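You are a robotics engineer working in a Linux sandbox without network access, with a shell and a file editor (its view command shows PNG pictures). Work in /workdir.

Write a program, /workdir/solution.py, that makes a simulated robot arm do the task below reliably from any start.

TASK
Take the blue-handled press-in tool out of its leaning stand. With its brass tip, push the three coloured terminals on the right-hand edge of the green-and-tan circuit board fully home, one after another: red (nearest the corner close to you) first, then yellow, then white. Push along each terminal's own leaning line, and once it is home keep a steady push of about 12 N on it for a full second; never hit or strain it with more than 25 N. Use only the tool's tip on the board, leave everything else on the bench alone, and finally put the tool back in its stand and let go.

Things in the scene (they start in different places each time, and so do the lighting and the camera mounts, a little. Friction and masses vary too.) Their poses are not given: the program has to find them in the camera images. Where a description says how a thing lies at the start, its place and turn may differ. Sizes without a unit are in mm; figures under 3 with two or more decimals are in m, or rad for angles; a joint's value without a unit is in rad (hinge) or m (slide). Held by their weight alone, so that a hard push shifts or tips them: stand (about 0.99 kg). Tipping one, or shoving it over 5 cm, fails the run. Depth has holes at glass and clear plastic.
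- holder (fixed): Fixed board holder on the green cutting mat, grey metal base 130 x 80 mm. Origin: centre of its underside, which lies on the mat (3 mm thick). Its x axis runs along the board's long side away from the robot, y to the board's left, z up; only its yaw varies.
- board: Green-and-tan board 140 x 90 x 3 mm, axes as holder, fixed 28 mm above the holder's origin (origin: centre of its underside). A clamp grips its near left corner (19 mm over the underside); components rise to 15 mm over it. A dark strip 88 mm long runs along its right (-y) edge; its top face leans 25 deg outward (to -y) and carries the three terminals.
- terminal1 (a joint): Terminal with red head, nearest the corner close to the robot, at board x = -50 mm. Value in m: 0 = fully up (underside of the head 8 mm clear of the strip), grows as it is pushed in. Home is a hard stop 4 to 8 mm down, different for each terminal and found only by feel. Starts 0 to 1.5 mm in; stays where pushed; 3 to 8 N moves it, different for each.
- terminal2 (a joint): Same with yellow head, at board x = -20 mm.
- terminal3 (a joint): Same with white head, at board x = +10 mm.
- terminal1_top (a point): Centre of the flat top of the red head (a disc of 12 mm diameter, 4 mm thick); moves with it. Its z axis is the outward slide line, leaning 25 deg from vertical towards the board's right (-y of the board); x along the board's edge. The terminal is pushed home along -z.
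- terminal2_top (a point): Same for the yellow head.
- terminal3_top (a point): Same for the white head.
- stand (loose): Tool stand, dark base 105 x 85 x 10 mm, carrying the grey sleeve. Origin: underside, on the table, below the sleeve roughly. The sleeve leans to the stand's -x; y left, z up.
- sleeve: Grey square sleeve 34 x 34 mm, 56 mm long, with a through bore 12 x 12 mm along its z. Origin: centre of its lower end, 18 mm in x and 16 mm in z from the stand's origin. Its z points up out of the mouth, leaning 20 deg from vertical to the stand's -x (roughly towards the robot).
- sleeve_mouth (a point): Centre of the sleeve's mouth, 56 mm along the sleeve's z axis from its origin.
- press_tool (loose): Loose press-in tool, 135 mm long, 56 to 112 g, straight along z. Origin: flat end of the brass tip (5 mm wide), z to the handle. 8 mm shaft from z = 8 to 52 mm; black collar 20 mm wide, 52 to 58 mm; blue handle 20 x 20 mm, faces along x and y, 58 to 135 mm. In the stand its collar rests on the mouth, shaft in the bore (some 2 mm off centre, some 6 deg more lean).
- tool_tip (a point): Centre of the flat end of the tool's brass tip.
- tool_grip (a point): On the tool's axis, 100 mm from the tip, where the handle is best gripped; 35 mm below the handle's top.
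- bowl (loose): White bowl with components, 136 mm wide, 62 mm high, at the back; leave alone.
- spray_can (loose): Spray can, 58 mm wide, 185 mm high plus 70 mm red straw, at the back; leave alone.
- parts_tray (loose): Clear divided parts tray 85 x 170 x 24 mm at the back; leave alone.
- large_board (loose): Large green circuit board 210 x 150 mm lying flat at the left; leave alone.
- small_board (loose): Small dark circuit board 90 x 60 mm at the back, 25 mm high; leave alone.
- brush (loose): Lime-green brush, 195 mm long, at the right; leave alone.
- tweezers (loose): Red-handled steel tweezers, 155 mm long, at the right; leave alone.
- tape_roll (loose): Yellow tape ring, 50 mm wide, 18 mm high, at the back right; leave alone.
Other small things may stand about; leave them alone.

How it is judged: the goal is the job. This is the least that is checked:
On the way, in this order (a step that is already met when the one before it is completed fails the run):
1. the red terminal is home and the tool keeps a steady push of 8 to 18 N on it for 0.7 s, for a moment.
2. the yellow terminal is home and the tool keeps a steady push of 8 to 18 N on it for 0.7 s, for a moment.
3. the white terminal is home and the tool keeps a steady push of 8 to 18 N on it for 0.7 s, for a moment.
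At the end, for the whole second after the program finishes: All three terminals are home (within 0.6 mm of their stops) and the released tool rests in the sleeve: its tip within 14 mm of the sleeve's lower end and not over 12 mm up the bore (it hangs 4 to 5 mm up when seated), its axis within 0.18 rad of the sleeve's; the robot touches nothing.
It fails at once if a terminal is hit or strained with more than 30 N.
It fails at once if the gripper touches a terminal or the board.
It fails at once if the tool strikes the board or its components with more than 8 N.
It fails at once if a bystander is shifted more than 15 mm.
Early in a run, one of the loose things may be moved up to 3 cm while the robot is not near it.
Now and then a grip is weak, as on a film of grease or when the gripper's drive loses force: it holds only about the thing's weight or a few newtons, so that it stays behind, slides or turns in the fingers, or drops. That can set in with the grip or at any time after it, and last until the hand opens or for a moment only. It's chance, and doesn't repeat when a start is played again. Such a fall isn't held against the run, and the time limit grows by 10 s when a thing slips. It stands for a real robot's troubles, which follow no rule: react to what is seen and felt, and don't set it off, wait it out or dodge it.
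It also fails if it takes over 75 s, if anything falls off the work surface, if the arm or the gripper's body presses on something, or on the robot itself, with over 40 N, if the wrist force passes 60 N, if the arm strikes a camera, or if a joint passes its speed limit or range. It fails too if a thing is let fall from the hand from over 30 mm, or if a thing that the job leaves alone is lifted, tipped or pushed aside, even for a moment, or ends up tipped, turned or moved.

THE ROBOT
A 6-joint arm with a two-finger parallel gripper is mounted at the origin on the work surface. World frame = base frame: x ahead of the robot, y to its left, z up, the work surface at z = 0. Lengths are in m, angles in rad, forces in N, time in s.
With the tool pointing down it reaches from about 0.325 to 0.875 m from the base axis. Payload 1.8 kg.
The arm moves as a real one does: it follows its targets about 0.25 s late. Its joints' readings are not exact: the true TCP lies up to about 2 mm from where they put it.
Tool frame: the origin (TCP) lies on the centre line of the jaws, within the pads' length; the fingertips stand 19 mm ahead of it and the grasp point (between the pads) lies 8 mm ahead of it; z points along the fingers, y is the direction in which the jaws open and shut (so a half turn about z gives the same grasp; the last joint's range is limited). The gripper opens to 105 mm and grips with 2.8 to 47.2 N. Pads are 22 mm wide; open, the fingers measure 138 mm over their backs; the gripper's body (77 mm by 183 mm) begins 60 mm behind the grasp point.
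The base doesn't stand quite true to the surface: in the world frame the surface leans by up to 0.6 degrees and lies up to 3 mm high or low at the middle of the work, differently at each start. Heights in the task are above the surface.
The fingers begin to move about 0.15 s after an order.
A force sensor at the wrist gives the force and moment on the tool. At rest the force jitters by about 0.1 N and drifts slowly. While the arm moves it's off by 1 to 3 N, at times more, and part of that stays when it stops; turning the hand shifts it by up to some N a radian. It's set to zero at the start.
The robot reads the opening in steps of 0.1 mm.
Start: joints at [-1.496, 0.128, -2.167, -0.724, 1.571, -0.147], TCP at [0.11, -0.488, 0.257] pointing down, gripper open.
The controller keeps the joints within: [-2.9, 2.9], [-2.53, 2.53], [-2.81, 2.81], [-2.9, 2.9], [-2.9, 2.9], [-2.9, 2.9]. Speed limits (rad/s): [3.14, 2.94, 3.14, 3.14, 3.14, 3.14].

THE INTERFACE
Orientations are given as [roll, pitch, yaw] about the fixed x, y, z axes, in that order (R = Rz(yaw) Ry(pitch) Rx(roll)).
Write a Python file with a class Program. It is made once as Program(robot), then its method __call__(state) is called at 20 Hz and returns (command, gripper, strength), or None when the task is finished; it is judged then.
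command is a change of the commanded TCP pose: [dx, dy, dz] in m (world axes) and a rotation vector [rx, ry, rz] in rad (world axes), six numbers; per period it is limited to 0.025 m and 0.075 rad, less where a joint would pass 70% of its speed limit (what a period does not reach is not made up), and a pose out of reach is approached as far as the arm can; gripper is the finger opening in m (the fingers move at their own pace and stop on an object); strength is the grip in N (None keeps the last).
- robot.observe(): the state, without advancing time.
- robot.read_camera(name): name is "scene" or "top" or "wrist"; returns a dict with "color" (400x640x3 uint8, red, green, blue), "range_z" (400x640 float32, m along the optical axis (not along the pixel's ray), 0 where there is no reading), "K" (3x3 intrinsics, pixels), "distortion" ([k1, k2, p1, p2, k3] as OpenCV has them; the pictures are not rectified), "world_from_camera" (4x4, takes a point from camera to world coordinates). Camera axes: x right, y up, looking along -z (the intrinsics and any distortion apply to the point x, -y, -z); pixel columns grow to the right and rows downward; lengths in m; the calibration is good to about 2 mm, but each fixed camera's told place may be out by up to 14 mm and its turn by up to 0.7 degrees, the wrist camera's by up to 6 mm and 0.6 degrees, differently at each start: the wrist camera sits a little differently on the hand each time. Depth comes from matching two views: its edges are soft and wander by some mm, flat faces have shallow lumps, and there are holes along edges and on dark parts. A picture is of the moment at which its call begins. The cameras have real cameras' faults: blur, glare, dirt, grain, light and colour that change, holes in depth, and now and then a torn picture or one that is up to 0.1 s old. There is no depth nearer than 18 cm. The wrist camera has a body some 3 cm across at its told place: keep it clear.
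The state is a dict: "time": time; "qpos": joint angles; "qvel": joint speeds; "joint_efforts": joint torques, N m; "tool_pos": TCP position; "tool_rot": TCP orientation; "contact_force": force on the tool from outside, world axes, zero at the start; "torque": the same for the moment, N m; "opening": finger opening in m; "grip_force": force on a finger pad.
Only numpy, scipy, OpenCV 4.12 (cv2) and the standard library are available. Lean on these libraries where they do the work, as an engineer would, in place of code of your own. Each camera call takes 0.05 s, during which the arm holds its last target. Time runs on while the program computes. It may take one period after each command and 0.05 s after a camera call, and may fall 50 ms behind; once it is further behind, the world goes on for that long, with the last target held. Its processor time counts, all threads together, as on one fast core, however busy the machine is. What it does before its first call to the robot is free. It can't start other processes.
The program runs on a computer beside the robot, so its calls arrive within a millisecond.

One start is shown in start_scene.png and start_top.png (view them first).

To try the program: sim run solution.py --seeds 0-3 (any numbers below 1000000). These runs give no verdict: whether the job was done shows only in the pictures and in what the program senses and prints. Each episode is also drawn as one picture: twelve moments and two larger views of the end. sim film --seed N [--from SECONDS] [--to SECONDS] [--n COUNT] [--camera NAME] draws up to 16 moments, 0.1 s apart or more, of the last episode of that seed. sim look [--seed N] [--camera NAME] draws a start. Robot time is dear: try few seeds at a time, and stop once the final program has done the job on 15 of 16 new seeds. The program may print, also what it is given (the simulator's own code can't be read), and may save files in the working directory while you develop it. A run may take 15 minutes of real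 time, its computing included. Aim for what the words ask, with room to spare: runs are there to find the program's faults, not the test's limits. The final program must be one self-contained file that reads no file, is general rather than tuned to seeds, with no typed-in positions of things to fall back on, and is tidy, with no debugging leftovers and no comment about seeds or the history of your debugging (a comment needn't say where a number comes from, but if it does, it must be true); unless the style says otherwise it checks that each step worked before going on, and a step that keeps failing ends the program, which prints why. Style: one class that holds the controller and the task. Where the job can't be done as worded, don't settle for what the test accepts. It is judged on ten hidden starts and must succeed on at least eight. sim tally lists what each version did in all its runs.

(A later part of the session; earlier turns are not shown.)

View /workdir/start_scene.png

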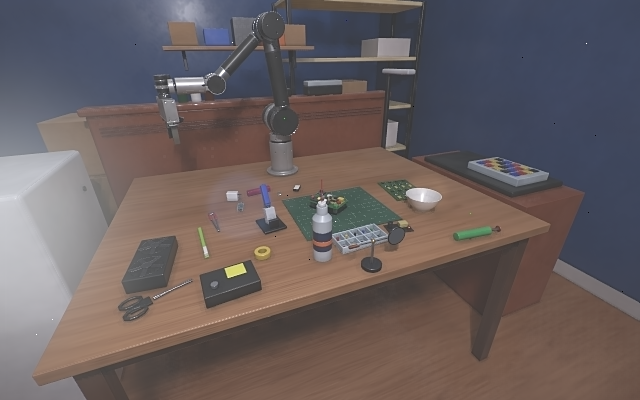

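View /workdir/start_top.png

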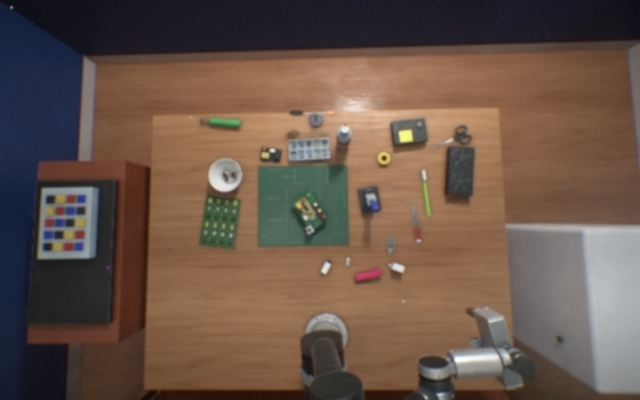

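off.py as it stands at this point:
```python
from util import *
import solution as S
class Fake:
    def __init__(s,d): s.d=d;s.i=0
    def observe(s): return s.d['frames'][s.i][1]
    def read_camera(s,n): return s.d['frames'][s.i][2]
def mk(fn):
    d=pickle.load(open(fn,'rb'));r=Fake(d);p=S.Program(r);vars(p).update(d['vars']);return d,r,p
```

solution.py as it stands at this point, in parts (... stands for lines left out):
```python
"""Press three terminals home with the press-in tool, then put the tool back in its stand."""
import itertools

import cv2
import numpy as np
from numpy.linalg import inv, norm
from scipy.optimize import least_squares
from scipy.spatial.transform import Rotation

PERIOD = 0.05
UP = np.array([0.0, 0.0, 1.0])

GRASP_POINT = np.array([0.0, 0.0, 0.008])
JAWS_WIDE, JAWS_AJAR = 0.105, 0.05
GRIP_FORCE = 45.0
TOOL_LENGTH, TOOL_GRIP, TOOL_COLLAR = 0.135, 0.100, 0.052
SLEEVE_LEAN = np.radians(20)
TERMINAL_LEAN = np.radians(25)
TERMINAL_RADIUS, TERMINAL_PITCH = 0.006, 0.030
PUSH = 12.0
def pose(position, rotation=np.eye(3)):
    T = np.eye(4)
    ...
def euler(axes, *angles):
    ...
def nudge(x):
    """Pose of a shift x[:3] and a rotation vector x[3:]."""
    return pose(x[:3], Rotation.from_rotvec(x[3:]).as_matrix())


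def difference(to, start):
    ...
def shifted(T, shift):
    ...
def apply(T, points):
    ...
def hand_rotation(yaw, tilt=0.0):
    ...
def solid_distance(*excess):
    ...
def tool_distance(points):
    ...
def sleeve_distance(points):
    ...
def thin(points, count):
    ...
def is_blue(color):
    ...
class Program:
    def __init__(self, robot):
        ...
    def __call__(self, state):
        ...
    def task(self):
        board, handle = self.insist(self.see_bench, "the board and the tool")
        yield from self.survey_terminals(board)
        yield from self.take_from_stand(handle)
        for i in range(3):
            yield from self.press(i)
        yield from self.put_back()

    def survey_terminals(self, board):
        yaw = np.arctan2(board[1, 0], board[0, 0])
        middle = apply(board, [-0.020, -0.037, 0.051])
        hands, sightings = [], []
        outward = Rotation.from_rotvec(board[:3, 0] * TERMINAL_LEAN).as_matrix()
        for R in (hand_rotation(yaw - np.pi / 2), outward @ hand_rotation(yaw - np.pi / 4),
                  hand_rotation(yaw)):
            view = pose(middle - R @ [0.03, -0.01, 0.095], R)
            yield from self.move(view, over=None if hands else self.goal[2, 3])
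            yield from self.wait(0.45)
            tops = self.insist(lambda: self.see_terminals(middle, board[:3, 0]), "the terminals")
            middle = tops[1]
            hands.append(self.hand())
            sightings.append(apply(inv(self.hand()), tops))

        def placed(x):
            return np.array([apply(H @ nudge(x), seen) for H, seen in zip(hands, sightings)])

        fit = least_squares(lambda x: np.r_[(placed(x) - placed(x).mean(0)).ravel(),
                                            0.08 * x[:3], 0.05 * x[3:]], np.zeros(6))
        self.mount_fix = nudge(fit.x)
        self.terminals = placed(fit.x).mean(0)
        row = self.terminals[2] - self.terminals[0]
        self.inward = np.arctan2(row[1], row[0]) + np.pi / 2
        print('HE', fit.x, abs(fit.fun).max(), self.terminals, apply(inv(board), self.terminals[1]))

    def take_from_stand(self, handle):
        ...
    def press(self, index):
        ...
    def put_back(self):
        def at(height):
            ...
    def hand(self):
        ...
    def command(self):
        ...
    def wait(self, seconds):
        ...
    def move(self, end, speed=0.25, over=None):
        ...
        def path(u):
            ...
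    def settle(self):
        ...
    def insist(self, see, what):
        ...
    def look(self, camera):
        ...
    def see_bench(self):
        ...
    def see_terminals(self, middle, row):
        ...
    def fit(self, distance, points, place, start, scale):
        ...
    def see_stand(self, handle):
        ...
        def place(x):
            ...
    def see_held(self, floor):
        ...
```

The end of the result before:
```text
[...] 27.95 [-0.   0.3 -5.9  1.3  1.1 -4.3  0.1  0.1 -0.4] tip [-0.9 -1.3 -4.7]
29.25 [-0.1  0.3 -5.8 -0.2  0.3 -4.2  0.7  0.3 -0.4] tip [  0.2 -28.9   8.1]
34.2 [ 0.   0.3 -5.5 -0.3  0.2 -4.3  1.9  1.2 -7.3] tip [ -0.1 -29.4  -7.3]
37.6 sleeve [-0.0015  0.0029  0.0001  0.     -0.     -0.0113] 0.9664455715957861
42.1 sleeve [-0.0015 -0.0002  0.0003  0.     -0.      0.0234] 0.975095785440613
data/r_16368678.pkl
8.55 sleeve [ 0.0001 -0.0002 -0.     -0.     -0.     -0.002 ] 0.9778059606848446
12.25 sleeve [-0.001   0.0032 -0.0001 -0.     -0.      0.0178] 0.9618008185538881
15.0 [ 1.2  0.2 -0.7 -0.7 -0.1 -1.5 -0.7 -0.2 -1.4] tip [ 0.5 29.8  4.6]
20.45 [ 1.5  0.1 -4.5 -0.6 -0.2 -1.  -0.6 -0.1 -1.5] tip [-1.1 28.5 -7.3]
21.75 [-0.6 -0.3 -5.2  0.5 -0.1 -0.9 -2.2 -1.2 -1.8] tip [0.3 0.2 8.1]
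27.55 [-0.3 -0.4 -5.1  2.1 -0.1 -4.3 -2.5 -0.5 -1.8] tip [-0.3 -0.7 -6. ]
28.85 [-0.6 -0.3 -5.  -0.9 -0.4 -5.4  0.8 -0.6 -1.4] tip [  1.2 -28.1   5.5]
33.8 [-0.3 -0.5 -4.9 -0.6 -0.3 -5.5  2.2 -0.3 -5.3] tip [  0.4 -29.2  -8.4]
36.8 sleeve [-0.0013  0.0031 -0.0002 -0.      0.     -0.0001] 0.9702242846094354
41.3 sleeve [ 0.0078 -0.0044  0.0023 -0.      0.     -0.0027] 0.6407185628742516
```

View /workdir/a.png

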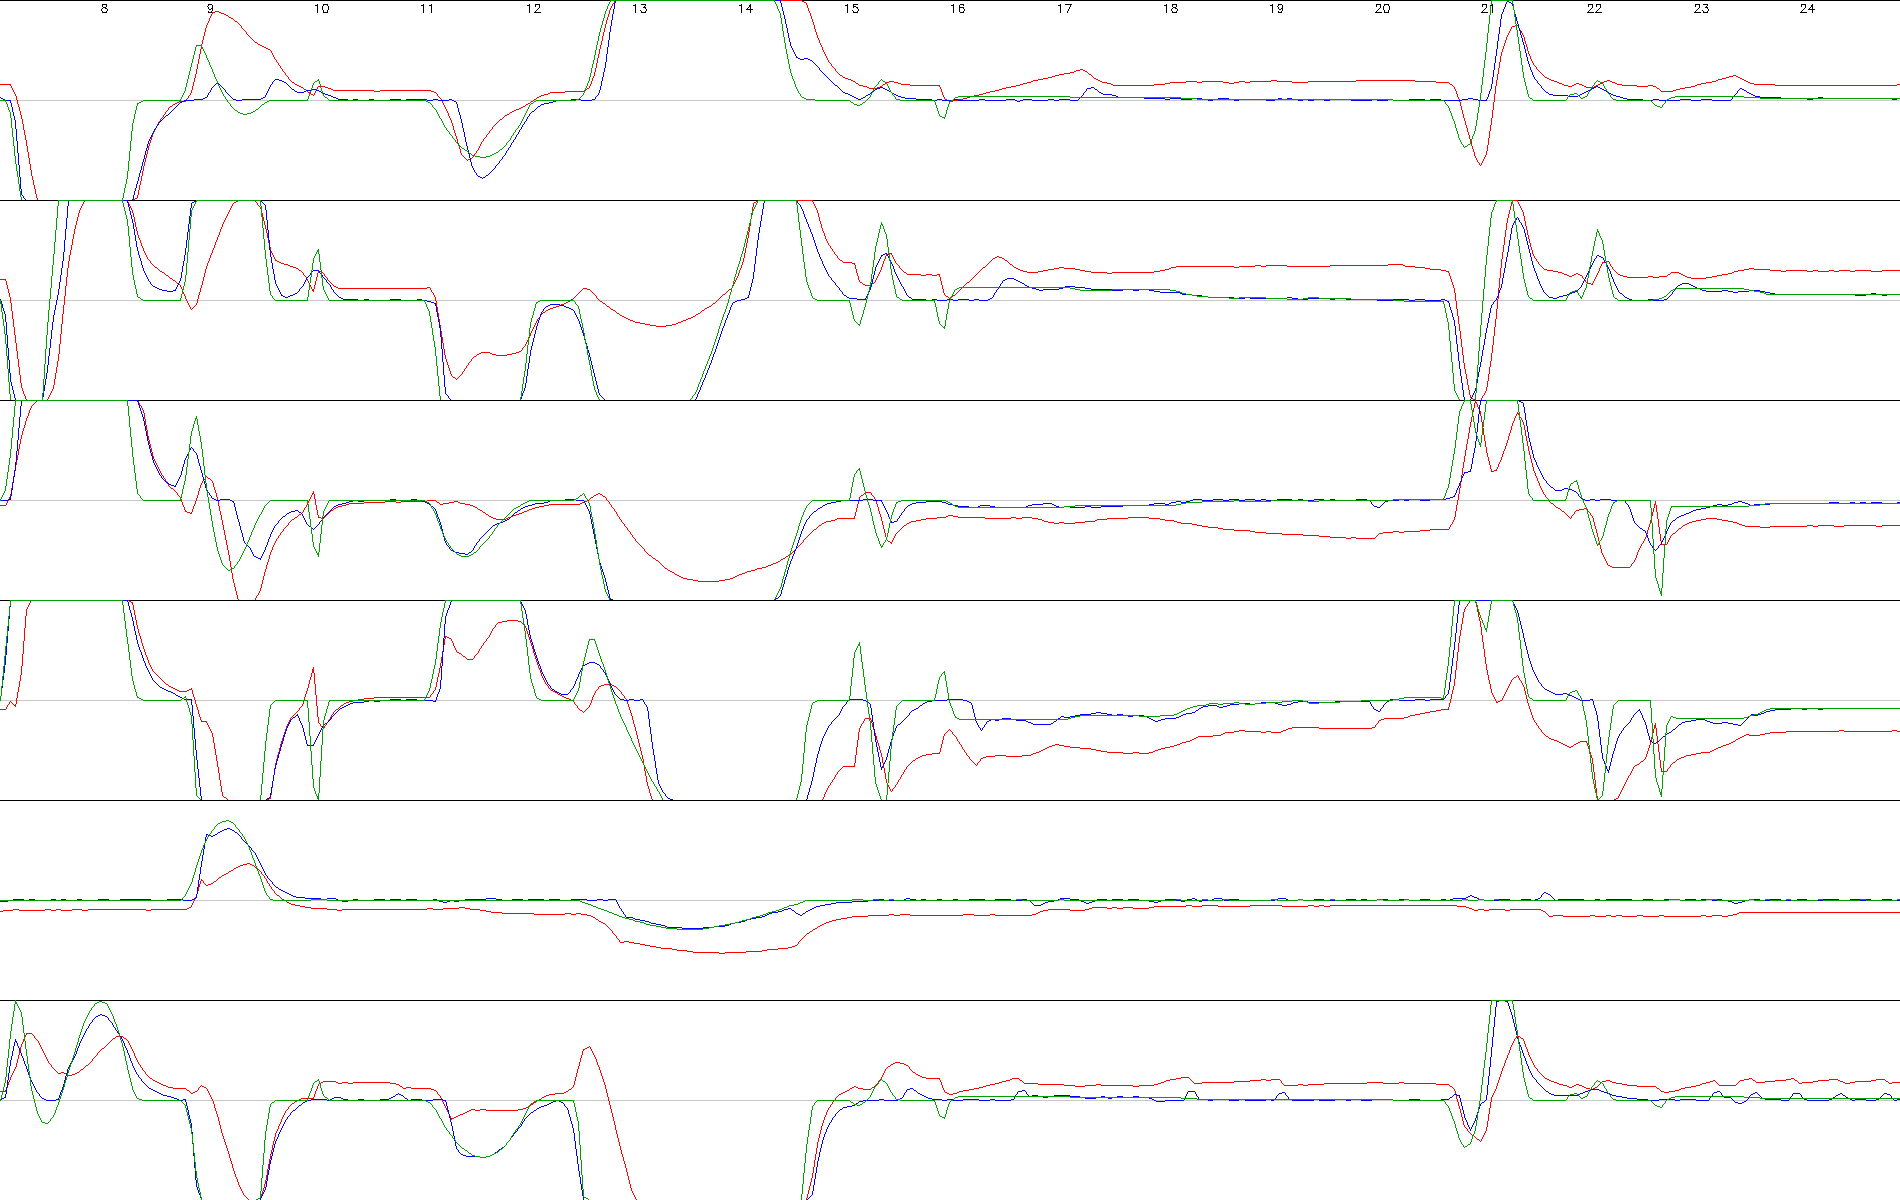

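```bash
cd /workdir; cat > solution.py <<'E'
"""Press three terminals home with the press-in tool, then put the tool back in its stand.

The top camera finds the board and the tool roughly. The wrist camera corrects its own mounting
from three views of the terminals, and then measures the tool, the sleeve and the tool's place in
the fingers. The tool is gripped at a slant, so that the hand is upright at both stand and board.
A tool that slips or drops is brought back to the stand and gripped afresh.

Poses are 4x4 matrices. Units are m, rad, N and s.
"""
import itertools

import cv2
import numpy as np
from numpy.linalg import inv, norm
from scipy.optimize import least_squares
from scipy.spatial.transform import Rotation

PERIOD = 0.05
UP = np.array([0.0, 0.0, 1.0])

# Arm geometry, fitted to the robot's joint and TCP readings.
SHOULDER_HEIGHT, SIDE_OFFSET = 0.277, 0.0731
UPPER_ARM, FOREARM, WRIST_LINK, HAND_LENGTH = 0.3937, 0.3212, 0.2038, 0.1972

# The hand, in the TCP frame. Boxes are (centre, half sizes).
GRASP_POINT = np.array([0.0, 0.0, 0.008])
VIEW_POINT = np.array([0.025, -0.01, 0.1])  # where the wrist camera sees a thing well
BODY_BOX = ([0.0, 0.0, -0.146], [0.0385, 0.0915, 0.094])
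CAMERA_BOX = ([0.08, -0.011, -0.135], [0.02, 0.02, 0.02])
FINGERS_BOX = ([0.0, 0.0, -0.0165], [0.011, 0.0335, 0.0355])  # with the jaws at JAWS_NARROW
JAWS_WIDE, JAWS_AJAR, JAWS_NARROW = 0.105, 0.06, 0.034
GRIP_FORCE = 45.0
GRIP_SLANT = np.radians(25)  # between the fingers and the tool

# Distances along the tool are from its tip.
TOOL_LENGTH, TOOL_GRIP, TOOL_COLLAR = 0.135, 0.100, 0.052
HANDLE_MIDDLE, HANDLE_WIDTH = 0.0965, 0.020
SLEEVE_LEAN, RESTING_LEAN = np.radians(20), np.radians(26)
RESTING_HEIGHT = 0.11  # of the handle's middle, when the tool is in the stand

TERMINAL_NAMES = ("red", "yellow", "white")
TERMINAL_LEAN = np.radians(25)
TERMINAL_RADIUS, TERMINAL_PITCH = 0.006, 0.030
YELLOW_ON_HOLDER = np.array([-0.020, -0.037, 0.051])  # roughly; only aims the camera
PUSH, PUSH_BAND, PUSH_TIME = 12.0, 1.5, 1.25

MAX_GRIPS = 5


def pose(position, rotation=np.eye(3)):
    T = np.eye(4)
    T[:3, :3], T[:3, 3] = rotation, position
    return T


def euler(axes, *angles):
    """Rotation matrix from angles about fixed (lower case) or moving (upper case) axes."""
    return Rotation.from_euler(axes, angles).as_matrix().reshape(3, 3)


def nudge(x):
    """Pose of a shift x[:3] and a rotation vector x[3:]."""
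    return pose(x[:3], Rotation.from_rotvec(x[3:]).as_matrix())


def difference(to, start):
    """Shift and rotation vector, in the outer axes, from one pose to another."""
    turn = Rotation.from_matrix(to[:3, :3] @ start[:3, :3].T)
    return np.r_[to[:3, 3] - start[:3, 3], turn.as_rotvec()]


def shifted(T, shift):
    return pose(T[:3, 3] + shift, T[:3, :3])


def along(T, distance):
    """The pose moved along its own z axis."""
    return shifted(T, distance * T[:3, 2])


def apply(T, points):
    return np.asarray(points) @ T[:3, :3].T + T[:3, 3]


def thin(points, count):
    return points[::len(points) // count + 1]


def ease(seconds):
    """Share of the way done after each period of a move that starts and ends at rest."""
    t = np.linspace(0, 1, int(seconds / PERIOD) + 2)[1:]
    return t * t * (3 - 2 * t)


def upright(yaw):
    """Hand rotation with the fingers down and the camera's side towards `yaw`."""
    return euler("xz", np.pi, yaw)


def viewing(point, rotation):
    return pose(point - rotation @ VIEW_POINT, rotation)


def tool_in_hand(slant, grip):
    """Tool pose in the TCP frame when gripped `grip` from its tip, slanting to the camera's side."""
    return along(pose(GRASP_POINT, euler("xy", np.pi, slant)), -grip)


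def wrist_angles(hand):
    """The hand's rotation as base turn, pitch of the wrist link, and the last two joints' turns."""
    x, y, _ = apply(hand, -HAND_LENGTH * UP)
    base = np.arctan2(y, x) - np.arcsin(min(SIDE_OFFSET / np.hypot(x, y), 1))
    rest = euler("z", -base) @ hand[:3, :3] @ euler("x", np.pi)
    return np.r_[base, Rotation.from_matrix(rest).as_euler("YXZ")]


def wrist_rotation(angles):
    return euler("z", angles[0]) @ euler("YXZ", *angles[1:]) @ euler("x", np.pi)


def reachable(hand):
    """Whether the joints stay inside their ranges and the wrist stays well above the bench."""
    base, pitch, _, twist = wrist_angles(hand)
    wrist = euler("z", -base) @ apply(hand, -HAND_LENGTH * UP)
    x, _, z = wrist - WRIST_LINK * euler("y", pitch)[:, 0]
    elbow = (x ** 2 + (z - SHOULDER_HEIGHT) ** 2 - UPPER_ARM ** 2 - FOREARM ** 2) / (2 * UPPER_ARM * FOREARM)
    return np.cos(2.76) < elbow < 0.97 and abs(twist) < 2.83 and z > 0.12


def solid_distance(excess):
    """Signed distance to a box or cylinder, from how far points exceed each of its half sizes."""
    return norm(np.maximum(excess, 0), axis=1) + np.minimum(excess.max(1), 0)


def box_distance(points, centre, half):
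    return solid_distance(abs(points - centre) - half)


def rod_distance(points, radius, start, end):
    x, y, z = points.T
    return solid_distance(np.c_[np.hypot(x, y) - radius, np.maximum(start - z, z - end)])


def tool_distance(points):
    """Signed distance to the tool (tip, shaft, collar, round-edged handle), in its own frame."""
    return np.min([rod_distance(points, 0.0025, 0.0, 0.008),
                   rod_distance(points, 0.004, 0.008, TOOL_COLLAR),
                   rod_distance(points, 0.010, TOOL_COLLAR, 0.058),
                   box_distance(points, HANDLE_MIDDLE * UP, [0.008, 0.008, 0.0365]) - 0.002], axis=0)


def sleeve_distance(points):
    """Signed distance to the bored sleeve, in the frame of its mouth."""
    return np.maximum(box_distance(points, -0.028 * UP, [0.017, 0.017, 0.028]),
                      0.006 - abs(points[:, :2]).max(1))


def fit_shape(distance, points, place, shifts, turns):
    """Fit a shape posed by place(shifts + turns); returns its pose and the share of points on it."""
    points = thin(points, 900)
    fit = least_squares(lambda x: distance(apply(inv(place(x)), points)), np.zeros(shifts + turns),
                        x_scale=[0.003] * shifts + [0.1] * turns, loss="soft_l1", f_scale=0.0005,
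                        ftol=1e-4, max_nfev=30)
    return place(fit.x), np.mean(abs(fit.fun) < 0.0015)


def fit_tool(points, guess):
    middle = along(guess, HANDLE_MIDDLE)
    return fit_shape(tool_distance, points, lambda x: along(middle @ nudge(x), -HANDLE_MIDDLE), 3, 3)


def fit_sleeve(points, mouth):
    """Pose of the sleeve's mouth from the points around a guess of it, or None."""
    for margin in (0.012, 0.004):
        local = apply(inv(mouth), points)
        near = points[(sleeve_distance(local) < margin) & (local[:, 2] > -0.033)]
        if len(near) < 150:
            return None
        mouth, agreement = fit_shape(
            sleeve_distance, near,
            lambda x, T=mouth: pose(T[:3, 3] + x[:3], euler("z", x[3]) @ T[:3, :3]), 3, 1)
    return mouth if agreement > 0.75 else None


def is_blue(color):
    red, green, blue = np.moveaxis(color.astype(np.float32), -1, 0)
    return blue > 1.2 * np.maximum(red, green) + 5


def blobs(mask, least_area):
    """Masks of the connected patches of a mask, largest first."""
    _, labels, stats, _ = cv2.connectedComponentsWithStats(mask.astype(np.uint8), connectivity=4)
    areas = stats[1:, cv2.CC_STAT_AREA]
    return [labels == 1 + i for i in np.argsort(-areas) if areas[i] >= least_area]


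class Program:
    """The task and its controller. Steps are generators that yield one command per period."""

    def __init__(self, robot):
        cv2.setNumThreads(1)
        self.robot = robot
        self.state = robot.observe()
        self.goal = self.hand()  # where the TCP should be
        self.trim = np.zeros(3)  # added to the goal against joint friction and sag
        self.sent = self.hand()  # the target the arm has been given
        self.jaws = JAWS_WIDE
        self.force_zero = np.zeros(3)
        self.mount_fix = np.eye(4)  # correction of the wrist camera's told mounting
        self.rays = {}
        self.clutter = None  # points on everything on the bench but the tool
        self.terminals = None  # poses of their tops: z along the slide line, x towards the board
        self.mouth = None
        self.held = np.eye(4)  # tool pose in the TCP frame
        self.holding = self.slipped = False
        self.grips = self.pressed = 0
        self.steps = self.task()

    def __call__(self, state):
        self.state = state
        if self.holding and state["opening"] < 0.6 * HANDLE_WIDTH:
            self.steps = self.recover_from_drop()
        elif self.holding and state["grip_force"] < 0.4 * GRIP_FORCE:
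            self.note_slip("the grip has lost its force")
        try:
            return next(self.steps, None)
        except RuntimeError as reason:
            self.report(f"giving up: {reason}")
            return None

    def report(self, message):
        print(f"{self.state['time']:5.1f} s  {message}")

    def note_slip(self, sign):
        if not self.slipped:
            self.report(sign)
        self.slipped = True

    # ------------------------------------------------------------------ task

    def task(self):
        holder, handle = self.confirm(self.see_bench, "the board and the tool", tolerance=0.015)
        yield from self.survey_terminals(holder)
        top_camera_error = (self.terminals[1][:3, 3] - apply(holder, YELLOW_ON_HOLDER)) * [1, 1, 0]
        self.clutter += top_camera_error
        tool = yield from self.inspect_stand(handle[:3, 3] + top_camera_error)
        if tool is None:
            raise RuntimeError("cannot make out the tool in its stand")
        yield from self.work(tool)

    def work(self, tool):
        """Carry on until all terminals are home and the tool is seen resting in its stand."""
        while self.pressed < 3 or not self.seated(tool):
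            self.grips += 1
            if self.grips > MAX_GRIPS:
                raise RuntimeError(f"the job is not done after {MAX_GRIPS} grips of the tool")
            if self.in_bore(tool):
                yield from self.take_from_stand(tool)
                if self.pressed < 3 and not self.slipped:
                    yield from self.press_terminals()
            else:
                yield from self.pick_up(tool)
            yield from self.put_back()
            tool = yield from self.inspect_stand(self.resting_handle())
            if tool is None:
                tool = yield from self.search_for_tool(self.mouth[:3, 3])
        self.report("done: all three terminals pressed, tool seated in its stand")

    def survey_terminals(self, holder):
        """Locate the terminals, and the camera mounting that makes three views of them agree."""
        row = holder[:3, 0]
        yaw = np.arctan2(row[1], row[0])
        middle = apply(holder, YELLOW_ON_HOLDER)
        lean = Rotation.from_rotvec(TERMINAL_LEAN * row).as_matrix()
        rotations = [upright(yaw - np.pi / 2), lean @ upright(yaw - np.pi / 4), upright(yaw)]
        sightings = {}

        def placed(x):
            return np.array([apply(hand @ nudge(x), seen) for hand, seen in sightings.values()])

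        def misfit(x):
            return np.r_[(placed(x) - placed(x).mean(0)).ravel(), 0.2 * x[:3], 0.05 * x[3:]]

        for index in (0, 1, 2, 1, 0):
            yield from self.move(viewing(middle, rotations[index]),
                                 over=None if sightings else self.goal[2, 3])
            yield from self.wait(0.4)
            tops = self.confirm(lambda: self.see_terminals(middle, row), "the terminals")[:, :3, 3]
            middle = tops[1]
            sightings[index] = self.hand(), apply(inv(self.hand()), tops)
            if len(sightings) == 3:
                fit = least_squares(misfit, np.zeros(6))
                if abs(fit.fun).max() < 0.002:
                    break
        else:
            raise RuntimeError("the views of the terminals do not agree")
        self.mount_fix = nudge(fit.x)
        tops = placed(fit.x).mean(0)
        x, y, _ = tops[2] - tops[0]
        self.terminals = [pose(top, euler("yz", -TERMINAL_LEAN, np.arctan2(x, -y))) for top in tops]

    def inspect_stand(self, handle):
        """Look at the stand from above `handle`; returns the pose of the tool in it, or None."""
        for yaw in (0.0, -0.6):
            view = viewing(handle, upright(yaw))
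            yield from self.move(view, over=view[2, 3])
            yield from self.wait(0.4)
            found = self.confirm(lambda: self.see_stand(handle), tolerance=0.003)
            if found is not None:
                tool, self.mouth = found
                return tool
        return None

    def resting_handle(self):
        return apply(self.mouth, [-0.007, 0.0, HANDLE_MIDDLE - TOOL_COLLAR])

    def in_bore(self, tool):
        x, y, z = apply(inv(self.mouth), tool[:3, 3])
        return max(abs(x), abs(y)) < 0.008 and z < -0.002

    def seated(self, tool):
        return self.in_bore(tool) and apply(inv(self.mouth), tool[:3, 3])[2] < 0.005 - TOOL_COLLAR

    def take_from_stand(self, tool):
        self.jaws = JAWS_AJAR
        yield from self.move(tool @ inv(tool_in_hand(GRIP_SLANT, TOOL_GRIP)), over=self.goal[2, 3])
        yield from self.grip(tool)
        yield from self.slide(apply(self.mouth, 0.02 * UP) - tool[:3, 3], speed=0.035, limit=12)
        yield from self.wait(0.2)
        self.check_hold(self.mouth, required=True)
        if self.in_bore(self.tool()):
            self.note_slip("the tool has not come out of the sleeve")

    def grip(self, tool):
        """Close the jaws on the handle, and check the opening and the force."""
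        yield from self.settle()
        ajar = self.jaws
        for _ in range(3):
            self.jaws = 0.0
            yield from self.wait(0.6)
            if (abs(self.state["opening"] - HANDLE_WIDTH) < 0.003
                    and self.state["grip_force"] > 0.6 * GRIP_FORCE):
                self.held = inv(self.hand()) @ tool
                self.holding, self.slipped = True, False
                return
            self.report("poor grip, closing the jaws anew")
            self.jaws = ajar
            yield from self.wait(0.6)
        raise RuntimeError("the jaws do not close firmly on the handle")

    def let_go(self):
        self.holding, self.held, self.jaws = False, np.eye(4), JAWS_WIDE

    def check_hold(self, surface, required=False):
        """Look whether the tool has moved in the fingers; `surface` is the face under its tip."""
        def moved(seen):
            change = difference(seen, self.held)
            return norm(change[:3]) > 0.003 or norm(change[3:]) > 0.06

        if not required:
            seen = self.see_held(surface)
            if seen is None or not moved(seen):
                return
        seen = self.confirm(lambda: self.see_held(surface), "the tool in the hand" if required else None)
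        if seen is not None and moved(seen):
            self.note_slip("the tool has moved in the fingers")
        if seen is not None and (required or self.slipped):
            self.held = seen

    def press_terminals(self):
        """Press the remaining terminals in turn, leaving off if the tool slips."""
        terminal = self.terminals[self.pressed]
        high = self.tip_at(terminal, 0.04)
        yield from self.move(high, over=high[2, 3] + 0.035)
        yield from self.wait(0.3)
        self.check_hold(terminal, required=True)
        if self.slipped:
            return
        self.tare()
        yield from self.slide(-0.032 * terminal[:3, 2], speed=0.04, limit=6, surface=terminal)
        failures = 0
        while self.pressed < 3 and not self.slipped:
            terminal, name = self.terminals[self.pressed], TERMINAL_NAMES[self.pressed]
            yield from self.move(self.tip_at(terminal, 0.006))
            yield from self.settle()
            trouble = yield from self.push_home(terminal)
            self.report(f"{name} terminal: {trouble or 'home, and held'}")
            self.pressed += trouble is None
            failures += trouble is not None
            height = (inv(terminal) @ self.goal @ self.held)[2, 3]
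            yield from self.slide(max(0.009 - height, 0.005) * terminal[:3, 2], speed=0.03)
            yield from self.wait(0.1)
            self.check_hold(terminal)
            if failures == 3:
                raise RuntimeError(f"the {name} terminal cannot be pressed: {trouble}")
        if self.slipped:
            yield from self.slide(0.02 * terminal[:3, 2], speed=0.03)
            self.check_hold(terminal)

    def push_home(self, terminal):
        """Feed along the slide line under force control; returns None, or what went wrong."""
        axis = terminal[:3, 2]
        began = before = self.state["time"]
        touched = steady = None
        for tick in itertools.count():
            if tick % 5 == 0:
                self.check_hold(terminal)
            now, force = self.state["time"], self.force() @ axis
            depth = -(inv(terminal) @ self.tool())[2, 3]
            if touched is None and force > 2 and depth > -0.003:
                touched = depth
            if self.slipped:
                return "the tool slipped"
            if depth > (0.004 if touched is None else touched + 0.011):
                return "no contact" if touched is None else "no stop felt"
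            if norm(self.force()) > 21:
                return "too much force"
            if now - began > 11:
                return "the push does not steady"
            # Home is where the full push moves the terminal no further.
            if steady is None or abs(force - PUSH) > PUSH_BAND or abs(depth - steady[1]) > 0.0005:
                steady = now, depth
            elif now - steady[0] > PUSH_TIME:
                return None if depth > 0.001 else "stopped short"
            fastest = 0.01 if depth < -0.0025 else 0.005
            feed = np.clip(0.00055 * (PUSH - force), -fastest, fastest)
            self.goal, before = shifted(self.goal, -feed * min(now - before, 2 * PERIOD) * axis), now
            if touched is None:
                self.steer(axis)
            yield self.command()

    def put_back(self):
        """Lower the tool into the sleeve, let go, and draw the hand off the handle."""
        if not self.in_bore(self.tool()):
            yield from self.enter_sleeve()
        seat = apply(self.mouth, (0.002 - TOOL_COLLAR) * UP)
        yield from self.slide(seat - (self.goal @ self.held)[:3, 3], speed=0.03, limit=6, linger=0.2)
        if apply(inv(self.mouth), self.tool()[:3, 3])[2] > -0.03:
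            raise RuntimeError("the tool jams in the sleeve")
        self.let_go()
        yield from self.wait(0.45)
        yield from self.move(shifted(self.goal, 0.065 * self.mouth[:3, 2]))

    def enter_sleeve(self):
        """Measure the sleeve and the tool anew, and feel the tip into the bore."""
        roll = self.choose_roll()
        for offset in (0.0, 0.0025, -0.0025, 0.0):
            view = self.sleeve_view(roll, self.held)
            far = norm(difference(view, self.goal)[:2]) > 0.1
            yield from self.move(view, over=max(view[2, 3] + 0.02, 0.21) if far else None)
            yield from self.wait(0.4)
            self.mouth = self.confirm(self.see_sleeve, "the sleeve")
            self.check_hold(self.mouth)
            entry = self.mouth @ roll @ pose([offset, 0, 0])
            yield from self.move(self.tip_at(entry, 0.007))
            self.check_hold(self.mouth)
            yield from self.move(self.tip_at(entry, 0.007))
            yield from self.settle()
            if (yield from self.slide(-0.018 * entry[:3, 2], speed=0.014, limit=4, linger=0.15)):
                self.check_hold(self.mouth)
                if self.in_bore(self.tool()):
                    return
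            self.report("the tip missed the bore")
            yield from self.slide(0.018 * entry[:3, 2], speed=0.025)
        raise RuntimeError("the tip does not enter the sleeve")

    def sleeve_view(self, roll, held):
        """Hand pose with the tip over the mouth, drawn back until the camera has depth there."""
        return along(along(self.mouth @ roll, 0.025) @ inv(held), min(held[2, 3] - 0.085, 0))

    def usable_rolls(self, held, degrees=(0, -25, 25, -50, 50)):
        """Turns of the tool about the sleeve's axis with which the hand can put it back."""
        for angle in np.radians(degrees):
            roll = pose(np.zeros(3), euler("z", angle))
            seated = along(self.mouth @ roll, -TOOL_COLLAR) @ inv(held)
            if self.has_room(seated) and self.has_room(self.sleeve_view(roll, held)):
                yield roll

    def choose_roll(self):
        """A tool that swings in the fingers is brought in jaws first, so that a jaw makes it lean."""
        slant = np.arctan2(-self.held[0, 2], -self.held[2, 2])
        sideways = self.usable_rolls(self.held, (-90, 90) if slant < GRIP_SLANT - 0.08 else ())
        return next(itertools.chain(sideways, self.usable_rolls(self.held)), np.eye(4))

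    # ------------------------------------------------------------------ a dropped tool

    def recover_from_drop(self):
        self.report("the tool has left the fingers")
        self.holding = False
        spot = self.state["tool_pos"]
        yield from self.move(shifted(self.goal, 0.03 * UP))
        self.let_go()
        tool = yield from self.search_for_tool(spot)
        yield from self.work(tool)

    def search_for_tool(self, spot):
        """Pose of the tool, looked for around `spot`, the stand and the board."""
        yaw = np.arctan2(self.goal[1, 0], self.goal[0, 0])
        for (x, y, _), turn in ((spot, np.clip(yaw, -1.2, 1.2)), (self.mouth[:3, 3], 0.0),
                                (self.terminals[1][:3, 3], -0.8)):
            view = viewing([x, y, 0.14], upright(turn))
            yield from self.move(view, over=view[2, 3])
            yield from self.wait(0.4)
            if self.see_stand(self.resting_handle()) is not None:
                tool = yield from self.inspect_stand(self.resting_handle())
            else:
                tool = self.confirm(self.see_lying_tool, tolerance=0.004)
            if tool is not None:
                return tool
        raise RuntimeError("cannot find the tool")

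    def pick_up(self, tool):
        """Lift the tool from where it lies, with a grip that lets it go back into the stand."""
        grasp = self.plan_pick_up(tool)
        for _ in range(2):
            yield from self.move(along(grasp, -0.085), over=max(self.goal[2, 3], 0.12))
            yield from self.wait(0.4)
            tool = self.confirm(self.see_lying_tool, "the dropped tool", tolerance=0.002)
            grasp = self.plan_pick_up(tool)
            if norm(difference(grasp, self.goal)[3:]) < 0.3:
                break
        self.jaws = JAWS_NARROW
        yield from self.move(along(grasp, -0.03))
        yield from self.settle()
        yield from self.slide(0.03 * grasp[:3, 2], speed=0.028, limit=5, linger=0.15)
        yield from self.grip(tool)
        # The jaws square the handle and centre it between them.
        middle = apply(self.held, HANDLE_MIDDLE * UP) * [1, 0, 1]
        slant = np.arctan2(-self.held[0, 2], -self.held[2, 2])
        self.held = shifted(tool_in_hand(slant, HANDLE_MIDDLE), middle - GRASP_POINT)
        yield from self.move(shifted(self.goal, 0.11 * UP), speed=0.1)

    def plan_pick_up(self, tool):
        """The hand pose most in line with the tool for which the hand touches nothing else."""
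        view = self.look("wrist")
        points = view["points"][view["smooth"]]
        points = points[norm(points - apply(tool, HANDLE_MIDDLE * UP), axis=1) < 0.08]
        others = thin(points[tool_distance(apply(inv(tool), points)) > 0.004], 8000)
        for slant, rise, grip in itertools.product(np.radians([50, 60, 70, 80, 90]), (0.006, 0.009, 0.012),
                                                   (0.085, 0.095, 0.105, 0.115)):
            held = tool_in_hand(slant, grip) @ pose([-rise, 0, 0])
            grasp = tool @ inv(held)
            if (np.sum(box_distance(apply(inv(grasp), others), *FINGERS_BOX) < 0.003) < 3
                    and self.has_room(grasp) and next(self.usable_rolls(held), None) is not None):
                return grasp
        raise RuntimeError("the dropped tool lies where it cannot be gripped safely")

    def has_room(self, hand):
        local = apply(inv(hand), self.clutter)
        return reachable(hand) and all(np.sum(box_distance(local, *box) < 0.01) < 2
                                       for box in (BODY_BOX, CAMERA_BOX))

    # ------------------------------------------------------------------ motion

    def hand(self):
        return pose(self.state["tool_pos"], euler("xyz", *self.state["tool_rot"]))

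    def tool(self):
        return self.hand() @ self.held

    def tip_at(self, frame, height):
        """Hand pose that lines the held tool up with `frame`, its tip `height` along the z axis."""
        return along(frame, height) @ inv(self.held)

    def tare(self):
        self.force_zero = np.array(self.state["contact_force"])

    def force(self):
        return self.state["contact_force"] - self.force_zero

    def command(self):
        target = shifted(self.goal, self.trim)
        change, self.sent = difference(target, self.sent), target
        return change, self.jaws, GRIP_FORCE

    def wait(self, seconds):
        for _ in range(round(seconds / PERIOD)):
            yield self.command()

    def steer(self, direction=np.zeros(3)):
        """Trim away the error of the tip (or the empty hand) across `direction`; returns its size."""
        error = difference(self.goal @ self.held, self.tool())[:3]
        error -= (error @ direction) * direction
        self.trim = np.clip(self.trim + 0.12 * np.clip(error, -0.0015, 0.0015), -0.004, 0.004)
        return norm(error)

    def settle(self):
        """Let the arm come to rest on its goal, and zero the force there."""
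        yield from self.wait(0.4)
        for _ in range(12):
            if self.steer() < 0.0008:
                break
            yield self.command()
        self.tare()

    def move(self, end, speed=0.25, over=None):
        """Free move: straight, or in an arc drawn towards the height `over`."""
        a, d = self.goal[:3, 3], end[:3, 3]
        b, c = (a, d) if over is None else (np.r_[a[:2], over], np.r_[d[:2], over])
        u = np.linspace(0, 1, 100)[:, None]
        path = (1 - u) ** 3 * a + 3 * u * (1 - u) * ((1 - u) * b + u * c) + u ** 3 * d
        covered = np.r_[0, np.cumsum(norm(np.diff(path, axis=0), axis=1))]
        angles = wrist_angles(self.goal)
        turns = wrist_angles(end) - angles
        length, turn = covered[-1], max(norm(difference(end, self.goal)[3:]), norm(turns[1:]))
        if length > 0.06:
            self.trim = np.zeros(3)
        for share in ease(max(length / speed, np.sqrt(length / 0.1), turn / 0.9, np.sqrt(turn / 0.5))):
            position = [np.interp(share * length, covered, coordinate) for coordinate in path.T]
            self.goal = pose(position, wrist_rotation(angles + share * turns))
            yield self.command()

    def slide(self, shift, speed, limit=np.inf, linger=0.0, surface=None):
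        """Careful straight move; returns whether it got there.

        It stops on meeting the force `limit` or, given the `surface` under the tip, on a slip.
        """
        start, direction = self.goal, shift / norm(shift)
        for tick, share in enumerate(np.r_[ease(norm(shift) / speed), np.ones(round(linger / PERIOD))]):
            if surface is not None and tick % 4 == 3:
                self.check_hold(surface)
            if -self.force() @ direction > limit or (surface is not None and self.slipped):
                lead = difference(self.goal, self.hand())[:3] @ direction
                self.goal = shifted(self.goal, -min(lead + 0.002, 0.015) * direction)
                yield from self.wait(0.35)
                return False
            self.goal = shifted(start, share * shift)
            self.steer(direction)
            yield self.command()
        return True

    # ------------------------------------------------------------------ vision

    def confirm(self, see, required=None, tolerance=0.0015):
        """Poses on which two pictures agree. Failing that: None, or an error naming `required`."""
        earlier = []
        for _ in range(8 if required else 5):
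            found = see()
            if found is not None:
                if any(abs(found - other)[..., :3, 3].max() < tolerance for other in earlier):
                    return found
                earlier.append(found)
        if required:
            raise RuntimeError(f"cannot make out {required}")
        return None

    def look(self, camera):
        """A picture with a world point (or NaN) per pixel; `smooth` is off at edges in depth."""
        self.state = self.robot.observe()
        frame = self.robot.read_camera(camera)
        depth, place = frame["range_z"], frame["world_from_camera"]
        if camera not in self.rays:
            pixels = np.indices(depth.shape, np.float32)[::-1].reshape(2, 1, -1).T.copy()
            flat = cv2.undistortPoints(pixels, frame["K"], np.array(frame["distortion"]))[:, 0]
            rays = np.c_[flat * [1, -1], -np.ones(len(flat))]
            self.rays[camera] = rays.reshape(*depth.shape, 3).astype(np.float32)
        if camera == "wrist":
            place = self.hand() @ self.mount_fix @ inv(self.hand()) @ place
        points = cv2.transform(self.rays[camera] * depth[..., None], place[:3])
        points[depth <= 0] = np.nan
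        smooth = (depth > 0) & (cv2.morphologyEx(depth, cv2.MORPH_GRADIENT, np.ones((3, 3))) < 0.008)
        return dict(color=frame["color"], points=points, smooth=smooth, place=place, focal=frame["K"][0, 0])

    def see_bench(self):
        """Rough poses of the holder and the handle from the top camera; also notes the clutter."""
        view = self.look("top")
        points, color = view["points"], view["color"]
        bench = (points[..., 0] > 0.25) & (norm(points[..., :2], axis=-1) < 0.95)
        sample = thin(points[bench], 4000)
        basis, plane = np.c_[sample[:, :2], np.ones(len(sample))], np.zeros(3)
        for band in (0.04, 0.015, 0.008, 0.005):
            flat = abs(basis @ plane - sample[:, 2]) < band
            plane = np.linalg.lstsq(basis[flat], sample[flat, 2], rcond=None)[0]
        points[..., 2] -= points[..., :2] @ plane[:2] + plane[2]
        height = points[..., 2]

        # The board is the raised rectangle of its size that has the most green mat around it.
        boards = []
        for blob in blobs(bench & (height > 0.02) & (height < 0.065), 300):
            spots = points[blob][:, :2]
            _, sides, angle = cv2.minAreaRect(1000 * spots)
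            if 125 < max(sides) < 175 and 75 < min(sides) < 125:
                yaw = np.radians((angle + 90 * (sides[0] > sides[1])) % 180 - 90)
                around = color[cv2.dilate(blob.astype(np.uint8), np.ones((9, 9))) > blob]
                boards.append((np.mean(around[:, 1] / (around[:, 0] + 1.0)),
                               pose([*spots.mean(0), 0], euler("z", yaw))))
        handles = blobs(bench & is_blue(color) & (height > 0.07) & (height < 0.16), 4)
        if not boards or not handles:
            return None
        handle = np.r_[np.median(points[handles[0]], axis=0)[:2], RESTING_HEIGHT]

        # Tall things are seen only from above: fill them in below, and allow for thin parts on top.
        things = points[bench & (height > 0.012) & (norm(points - handle, axis=-1) > 0.06)]
        tall = things[things[:, 2] > 0.1]
        self.clutter = np.vstack([things] + [tall * [1, 1, share] for share in (0.4, 0.7, 1.35)])
        return np.array([max(boards, key=lambda board: board[0])[1], pose(handle)])

    def see_heads(self, view, middle):
        """Bright discs of a head's size near `middle`, as (ray, height or NaN, colour)."""
        radius = TERMINAL_RADIUS * view["focal"] / -apply(inv(view["place"]), middle)[2]
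        n = int(1.6 * radius) + 1
        span = np.hypot(*np.mgrid[-n:n + 1, -n:n + 1]) / radius
        disc, ring = span < 0.75, (span > 1.2) & (span < 1.55)
        red = view["color"][..., 0].astype(np.float32)  # all three heads are bright in red
        contrast = cv2.filter2D(np.log(red + 10), -1, disc / disc.sum() - ring / ring.sum())
        offset = view["points"] - middle
        near = (norm(offset, axis=-1) < 0.08) & (abs(offset[..., 2]) < 0.02)
        peaks = ((contrast == cv2.dilate(contrast, np.ones((n, n)))) & (contrast > 0.1)
                 & (cv2.dilate(near.astype(np.uint8), np.ones(span.shape)) > 0))
        for v, u in np.argwhere(peaks[n:-n, n:-n]):
            patch = np.s_[v:v + 2 * n + 1, u:u + 2 * n + 1]
            face = red[patch] > (np.median(red[patch][disc]) + np.median(red[patch][ring])) / 2
            if face[disc].mean() > 0.9 and face[ring].mean() < 0.2:
                heights = view["points"][patch][disc][:, 2]
                yield (view["place"][:3, :3] @ self.rays["wrist"][patch][face & (span < 1.3)].mean(0),
                       np.nanmedian(heights) if np.isfinite(heights).mean() > 0.6 else np.nan,
                       np.median(view["color"][patch][disc], axis=0) + 1.0)

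    def see_terminals(self, middle, row):
        """The red, yellow and white heads: three discs, evenly spaced along `row`."""
        view = self.look("wrist")
        eye = view["place"][:3, 3]
        best, least = None, 0.004
        for heads in itertools.permutations(self.see_heads(view, middle), 3):
            rays, heights, (red, yellow, white) = map(np.array, zip(*heads))
            if (red[1] / red[0] > yellow[1] / yellow[0] - 0.08
                    or yellow[2] / yellow[0] > white[2] / white[0] - 0.05 or np.isnan(heights).all()):
                continue
            heights = np.nan_to_num(heights, nan=np.nanmean(heights))
            a, b, c = eye + rays * ((heights - eye[2]) / rays[:, 2])[:, None]
            error = abs(norm(c - a) - 2 * TERMINAL_PITCH) + norm((a + c) / 2 - b)
            if error < least and (c - a) @ row > 0.9 * norm(c - a) and np.ptp(heights) < 0.004:
                best, least = np.array([pose(a), pose(b), pose(c)]), error
        return best

    def see_stand(self, handle):
        """Poses of the standing tool and of the sleeve's mouth, near `handle`."""
        view = self.look("wrist")
        near = norm(view["points"] - handle, axis=-1) < 0.13
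        patches = blobs(near & is_blue(view["color"]) & (view["points"][..., 2] > 0.075), 100)
        if not patches:
            return None
        points, blue = view["points"][near], view["points"][patches[0]]
        summit = np.percentile(blue[:, 2], 98)
        upper = points[(points[:, 2] > summit - 0.06) & (norm(points - np.median(blue, axis=0), axis=1) < 0.07)]
        end = pose(np.median(upper[upper[:, 2] > summit - 0.008], axis=0), euler("y", -RESTING_LEAN))
        tool, agreement = fit_tool(upper, along(end, -TOOL_LENGTH))
        if agreement < 0.75:
            return None
        guess = pose(apply(tool, [0.002, 0, TOOL_COLLAR - 0.0015]),
                     euler("yz", -SLEEVE_LEAN, np.arctan2(-tool[1, 2], -tool[0, 2])))
        mouth = fit_sleeve(self.around_sleeve(points, guess, tool), guess)
        return None if mouth is None else np.array([tool, mouth])

    def see_sleeve(self):
        points = self.look("wrist")["points"].reshape(-1, 3)
        return fit_sleeve(self.around_sleeve(points, self.mouth, self.tool()), self.mouth)

    @staticmethod
    def around_sleeve(points, mouth, tool):
        points = points[abs(points[:, 2] - mouth[2, 3]) < 0.04]
        points = points[norm(points - mouth[:3, 3], axis=1) < 0.06]
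        return points[tool_distance(apply(inv(tool), points)) > 0.002]

    def see_held(self, surface):
        """Pose of the tool in the TCP frame, from the part of it that is clear of `surface`."""
        points = self.look("wrist")["points"]
        points = points[points[..., 2] > surface[2, 3]]
        points = apply(inv(self.hand()), points[apply(inv(surface), points)[:, 2] > 0.008]) - GRASP_POINT
        points = points[(abs(points[:, 1]) < 0.014) & (norm(points, axis=1) < 0.14)]
        if len(points) < 200:
            return None
        distance = norm(points, axis=1)
        x, y, z = np.median(points[distance > np.percentile(distance, 70)], axis=0)
        held = shifted(tool_in_hand(np.arctan2(x, z), 0), [0, y, 0])
        points += GRASP_POINT

        # The collar's lower edge gives the place along the axis, or the tip if the collar is too near.
        local = apply(inv(held), points)
        collar = (local[:, 0] > 0) & (abs(np.hypot(local[:, 0], local[:, 1]) - 0.0105) < 0.0035)
        if collar.sum() > 40:
            held = along(held, np.percentile(local[collar, 2], 10) - TOOL_COLLAR)
        else:
            held = along(held, np.percentile(local[:, 2], 3) - 0.004)
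        held, agreement = fit_shape(
            tool_distance, points, lambda x: held @ pose([x[0], x[1], 0], euler("y", x[2])), 2, 1)
        return held if agreement > 0.7 else None

    def see_lying_tool(self):
        """Pose of a dropped tool, x axis upward: a blue bar with a shaft at one end."""
        view = self.look("wrist")
        points = view["points"][view["smooth"]]
        best, most = None, 25
        for blob in blobs(is_blue(view["color"]), 250)[:4]:
            blue = view["points"][blob & view["smooth"]]
            blue = blue[abs(blue[:, 2] - 0.06) < 0.06]
            if len(blue) < 150:
                continue
            axis = np.linalg.eigh(np.cov(blue.T))[1][:, 2]
            low, high = np.percentile(blue @ axis, [1, 99])
            if not 0.05 < high - low < 0.09:
                continue
            near = points[norm(points - blue.mean(0), axis=1) < 0.11]
            for z in (axis, -axis):
                R = Rotation.align_vectors([z, UP], [UP, [1, 0, 0]], weights=[np.inf, 1])[0].as_matrix()
                guess = pose(blue.mean(0), R) @ pose([-0.008, 0, -HANDLE_MIDDLE])
                tool, agreement = fit_tool(thin(blue, 400), guess)
                local = apply(inv(tool), near)
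                on_tool = (tool_distance(local) < 0.003) & (local[:, 0] > -0.003)
                shaft = np.sum(on_tool & (local[:, 2] < TOOL_COLLAR - 0.006))
                if agreement > 0.75 and shaft > most:
                    best, most = (near[on_tool], tool), shaft
        return None if best is None else fit_tool(*best)[0]
E
cat > o2.py <<'E'
from off import *
from solution import *
import time
for fn in sorted(glob.glob('data/r_*')):
    d,r,p=mk(fn);print(fn);fix=p.mount_fix
    for i,(n,st,f) in enumerate(d['frames']):
        r.i=i;t0=time.process_time()
        if n=='top': o=p.see_bench();print(o[:,:3,3],o[0,:2,0],len(p.clutter));row=o[0,:3,0]
        elif i<4: print(p.see_terminals(p.terminals[1],row)[:,:3,3].ravel()-p.terminals.ravel(),end='')
        elif st['opening']>.05:
            o=p.see_stand(p.resting_handle());print(difference(o[1],p.mouth),p.seated(o[0]),end='')
        else:
            stand=st['tool_pos'][1]<-.15
            h=p.see_held(p.mouth if stand else pose(p.terminals[1],euler("yz", -TERMINAL_LEAN, p.inward)))
            print(st['time'],None if h is None else difference(inv(p.held)@h,np.eye(4)),end='')
            if stand: print(difference(p.see_sleeve(),p.mouth),end='')
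        print('  cpu %.3f'%(time.process_time()-t0))
    print(len(list(p.usable_rolls(p.held))),[len(list(p.usable_rolls(tool_in_hand(np.radians(a),.085)))) for a in (50,60,70,80,90)],len(list(p.usable_rolls(tool_in_hand(0,.1),(-90,90)))))
for fn in sorted(glob.glob('data/p2*')):
    e=pickle.load(open(fn,'rb'));d=dict(frames=[('top',e['st'],e['top'])]+[('wrist',f['st'],f) for f in e['views']]);r=Fake(d);p=S.Program(r)
    o=p.see_bench()
    for r.i in range(5,13):
        t=p.see_terminals(apply(o[0],YELLOW_ON_HOLDER),o[0,:3,0]);print(None if t is None else t[1,:3,3],end='')
    print()
E
OMP_NUM_THREADS=1 OPENBLAS_NUM_THREADS=1 python3 o2.py
```

```text
data/r_16367782.pkl
[[ 0.5504  0.1848  0.    ]
 [ 0.4066 -0.2593  0.11  ]] [0.8463 0.5326] 8535
  cpu 0.124
[ 0.      0.0001 -0.0003 -0.0001  0.     -0.0006 -0.0001 -0.0001 -0.0001]  cpu 0.093
[-0.0004  0.0002 -0.0004 -0.0002  0.0001 -0.0002  0.     -0.      0.0003]  cpu 0.051
[ 0.     -0.      0.      0.      0.0001  0.0001  0.0001  0.0001 -0.0001]  cpu 0.046
[ 0.0001  0.0002 -0.0001 -0.     -0.      0.0007] True  cpu 0.120
13.35 [-0.0016 -0.0008  0.0017  0.      0.0225 -0.    ][-0.0011  0.0026  0.0003  0.     -0.     -0.0184]  cpu 0.070
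16.45 [-0.0015 -0.0009  0.0018  0.      0.0191 -0.    ]  cpu 0.028
21.05 [-0.0014 -0.0006  0.0016  0.      0.0208 -0.    ]  cpu 0.030
22.35 [-0.0015 -0.0009  0.0017  0.      0.0214 -0.    ]  cpu 0.030
27.95 [-0.0016 -0.0007  0.0019  0.      0.024  -0.    ]  cpu 0.030
29.25 [-0.0014 -0.001   0.0016  0.      0.0174 -0.    ]  cpu 0.029
34.2 [-0.001  -0.0008  0.0016  0.      0.0113 -0.    ]  cpu 0.030
37.6 [-0.0015 -0.0009  0.0017  0.      0.0205 -0.    ][-0.0015  0.0026  0.0001  0.      0.     -0.0118]  cpu 0.061
[-0.0015 -0.0003  0.0003 -0.     -0.      0.0239] True  cpu 0.106
5 [5, 5, 5, 5, 4] 2
data/r_16368678.pkl
[[ 0.5046  0.0318  0.    ]
 [ 0.5462 -0.2854  0.11  ]] [0.9214 0.3886] 7404
  cpu 0.111
[-0.0002  0.     -0.0008 -0.0001  0.     -0.0005 -0.0001  0.0001 -0.0006]  cpu 0.081
[-0.0005  0.0004 -0.0004 -0.0002  0.0001 -0.0003 -0.      0.     -0.    ]  cpu 0.038
[ 0.0001 -0.      0.0002  0.      0.0001 -0.0001  0.      0.0001  0.    ]  cpu 0.036
[ 0.0001 -0.0003 -0.0001 -0.      0.     -0.0004] True  cpu 0.082
12.25 [ 0.0005 -0.0014  0.0011  0.      0.0024 -0.    ][-0.001   0.0033 -0.0001 -0.     -0.      0.0181]  cpu 0.054
15.0 [ 0.0005 -0.0013  0.0014  0.      0.0032 -0.    ]  cpu 0.030
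20.45 [ 0.0005 -0.0011  0.0014  0.      0.0049 -0.    ]  cpu 0.024
21.75 [ 0.0003 -0.0013  0.0015  0.      0.0065 -0.    ]  cpu 0.022
27.55 [ 0.0007 -0.0012  0.0014  0.      0.0025 -0.    ]  cpu 0.019
28.85 [ 0.0005 -0.0013  0.0014  0.      0.0046 -0.    ]  cpu 0.021
33.8 [ 0.0004 -0.0012  0.0013  0.      0.0096 -0.    ]  cpu 0.023
36.8 [ 0.0005 -0.0013  0.0015  0.      0.0062 -0.    ][-0.0012  0.0027 -0.0002  0.      0.      0.0029]  cpu 0.044
[ 0.0276  0.002  -0.0001 -0.      0.      0.2199] False  cpu 0.076
5 [5, 5, 4, 3, 0] 2
[0.4937 0.0541 0.0539][0.4936 0.0542 0.0539][0.4935 0.054  0.0513][0.4935 0.0541 0.0512][0.493  0.0466 0.0509][0.493  0.0466 0.0509][0.5002 0.0462 0.0498][0.5002 0.0461 0.0497]
None[0.5668 0.1354 0.0536][0.5666 0.1356 0.0521][0.5665 0.1356 0.0519][0.5613 0.1313 0.054 ][0.5612 0.1314 0.0539][0.5641 0.1261 0.0512][0.5641 0.1261 0.0512]
NoneNone[ 0.5009 -0.0064  0.0572][ 0.5009 -0.0064  0.0573][ 0.5023 -0.0134  0.0569][ 0.502  -0.0132  0.0563][ 0.508  -0.0124  0.0564][ 0.508  -0.0123  0.0563]
```

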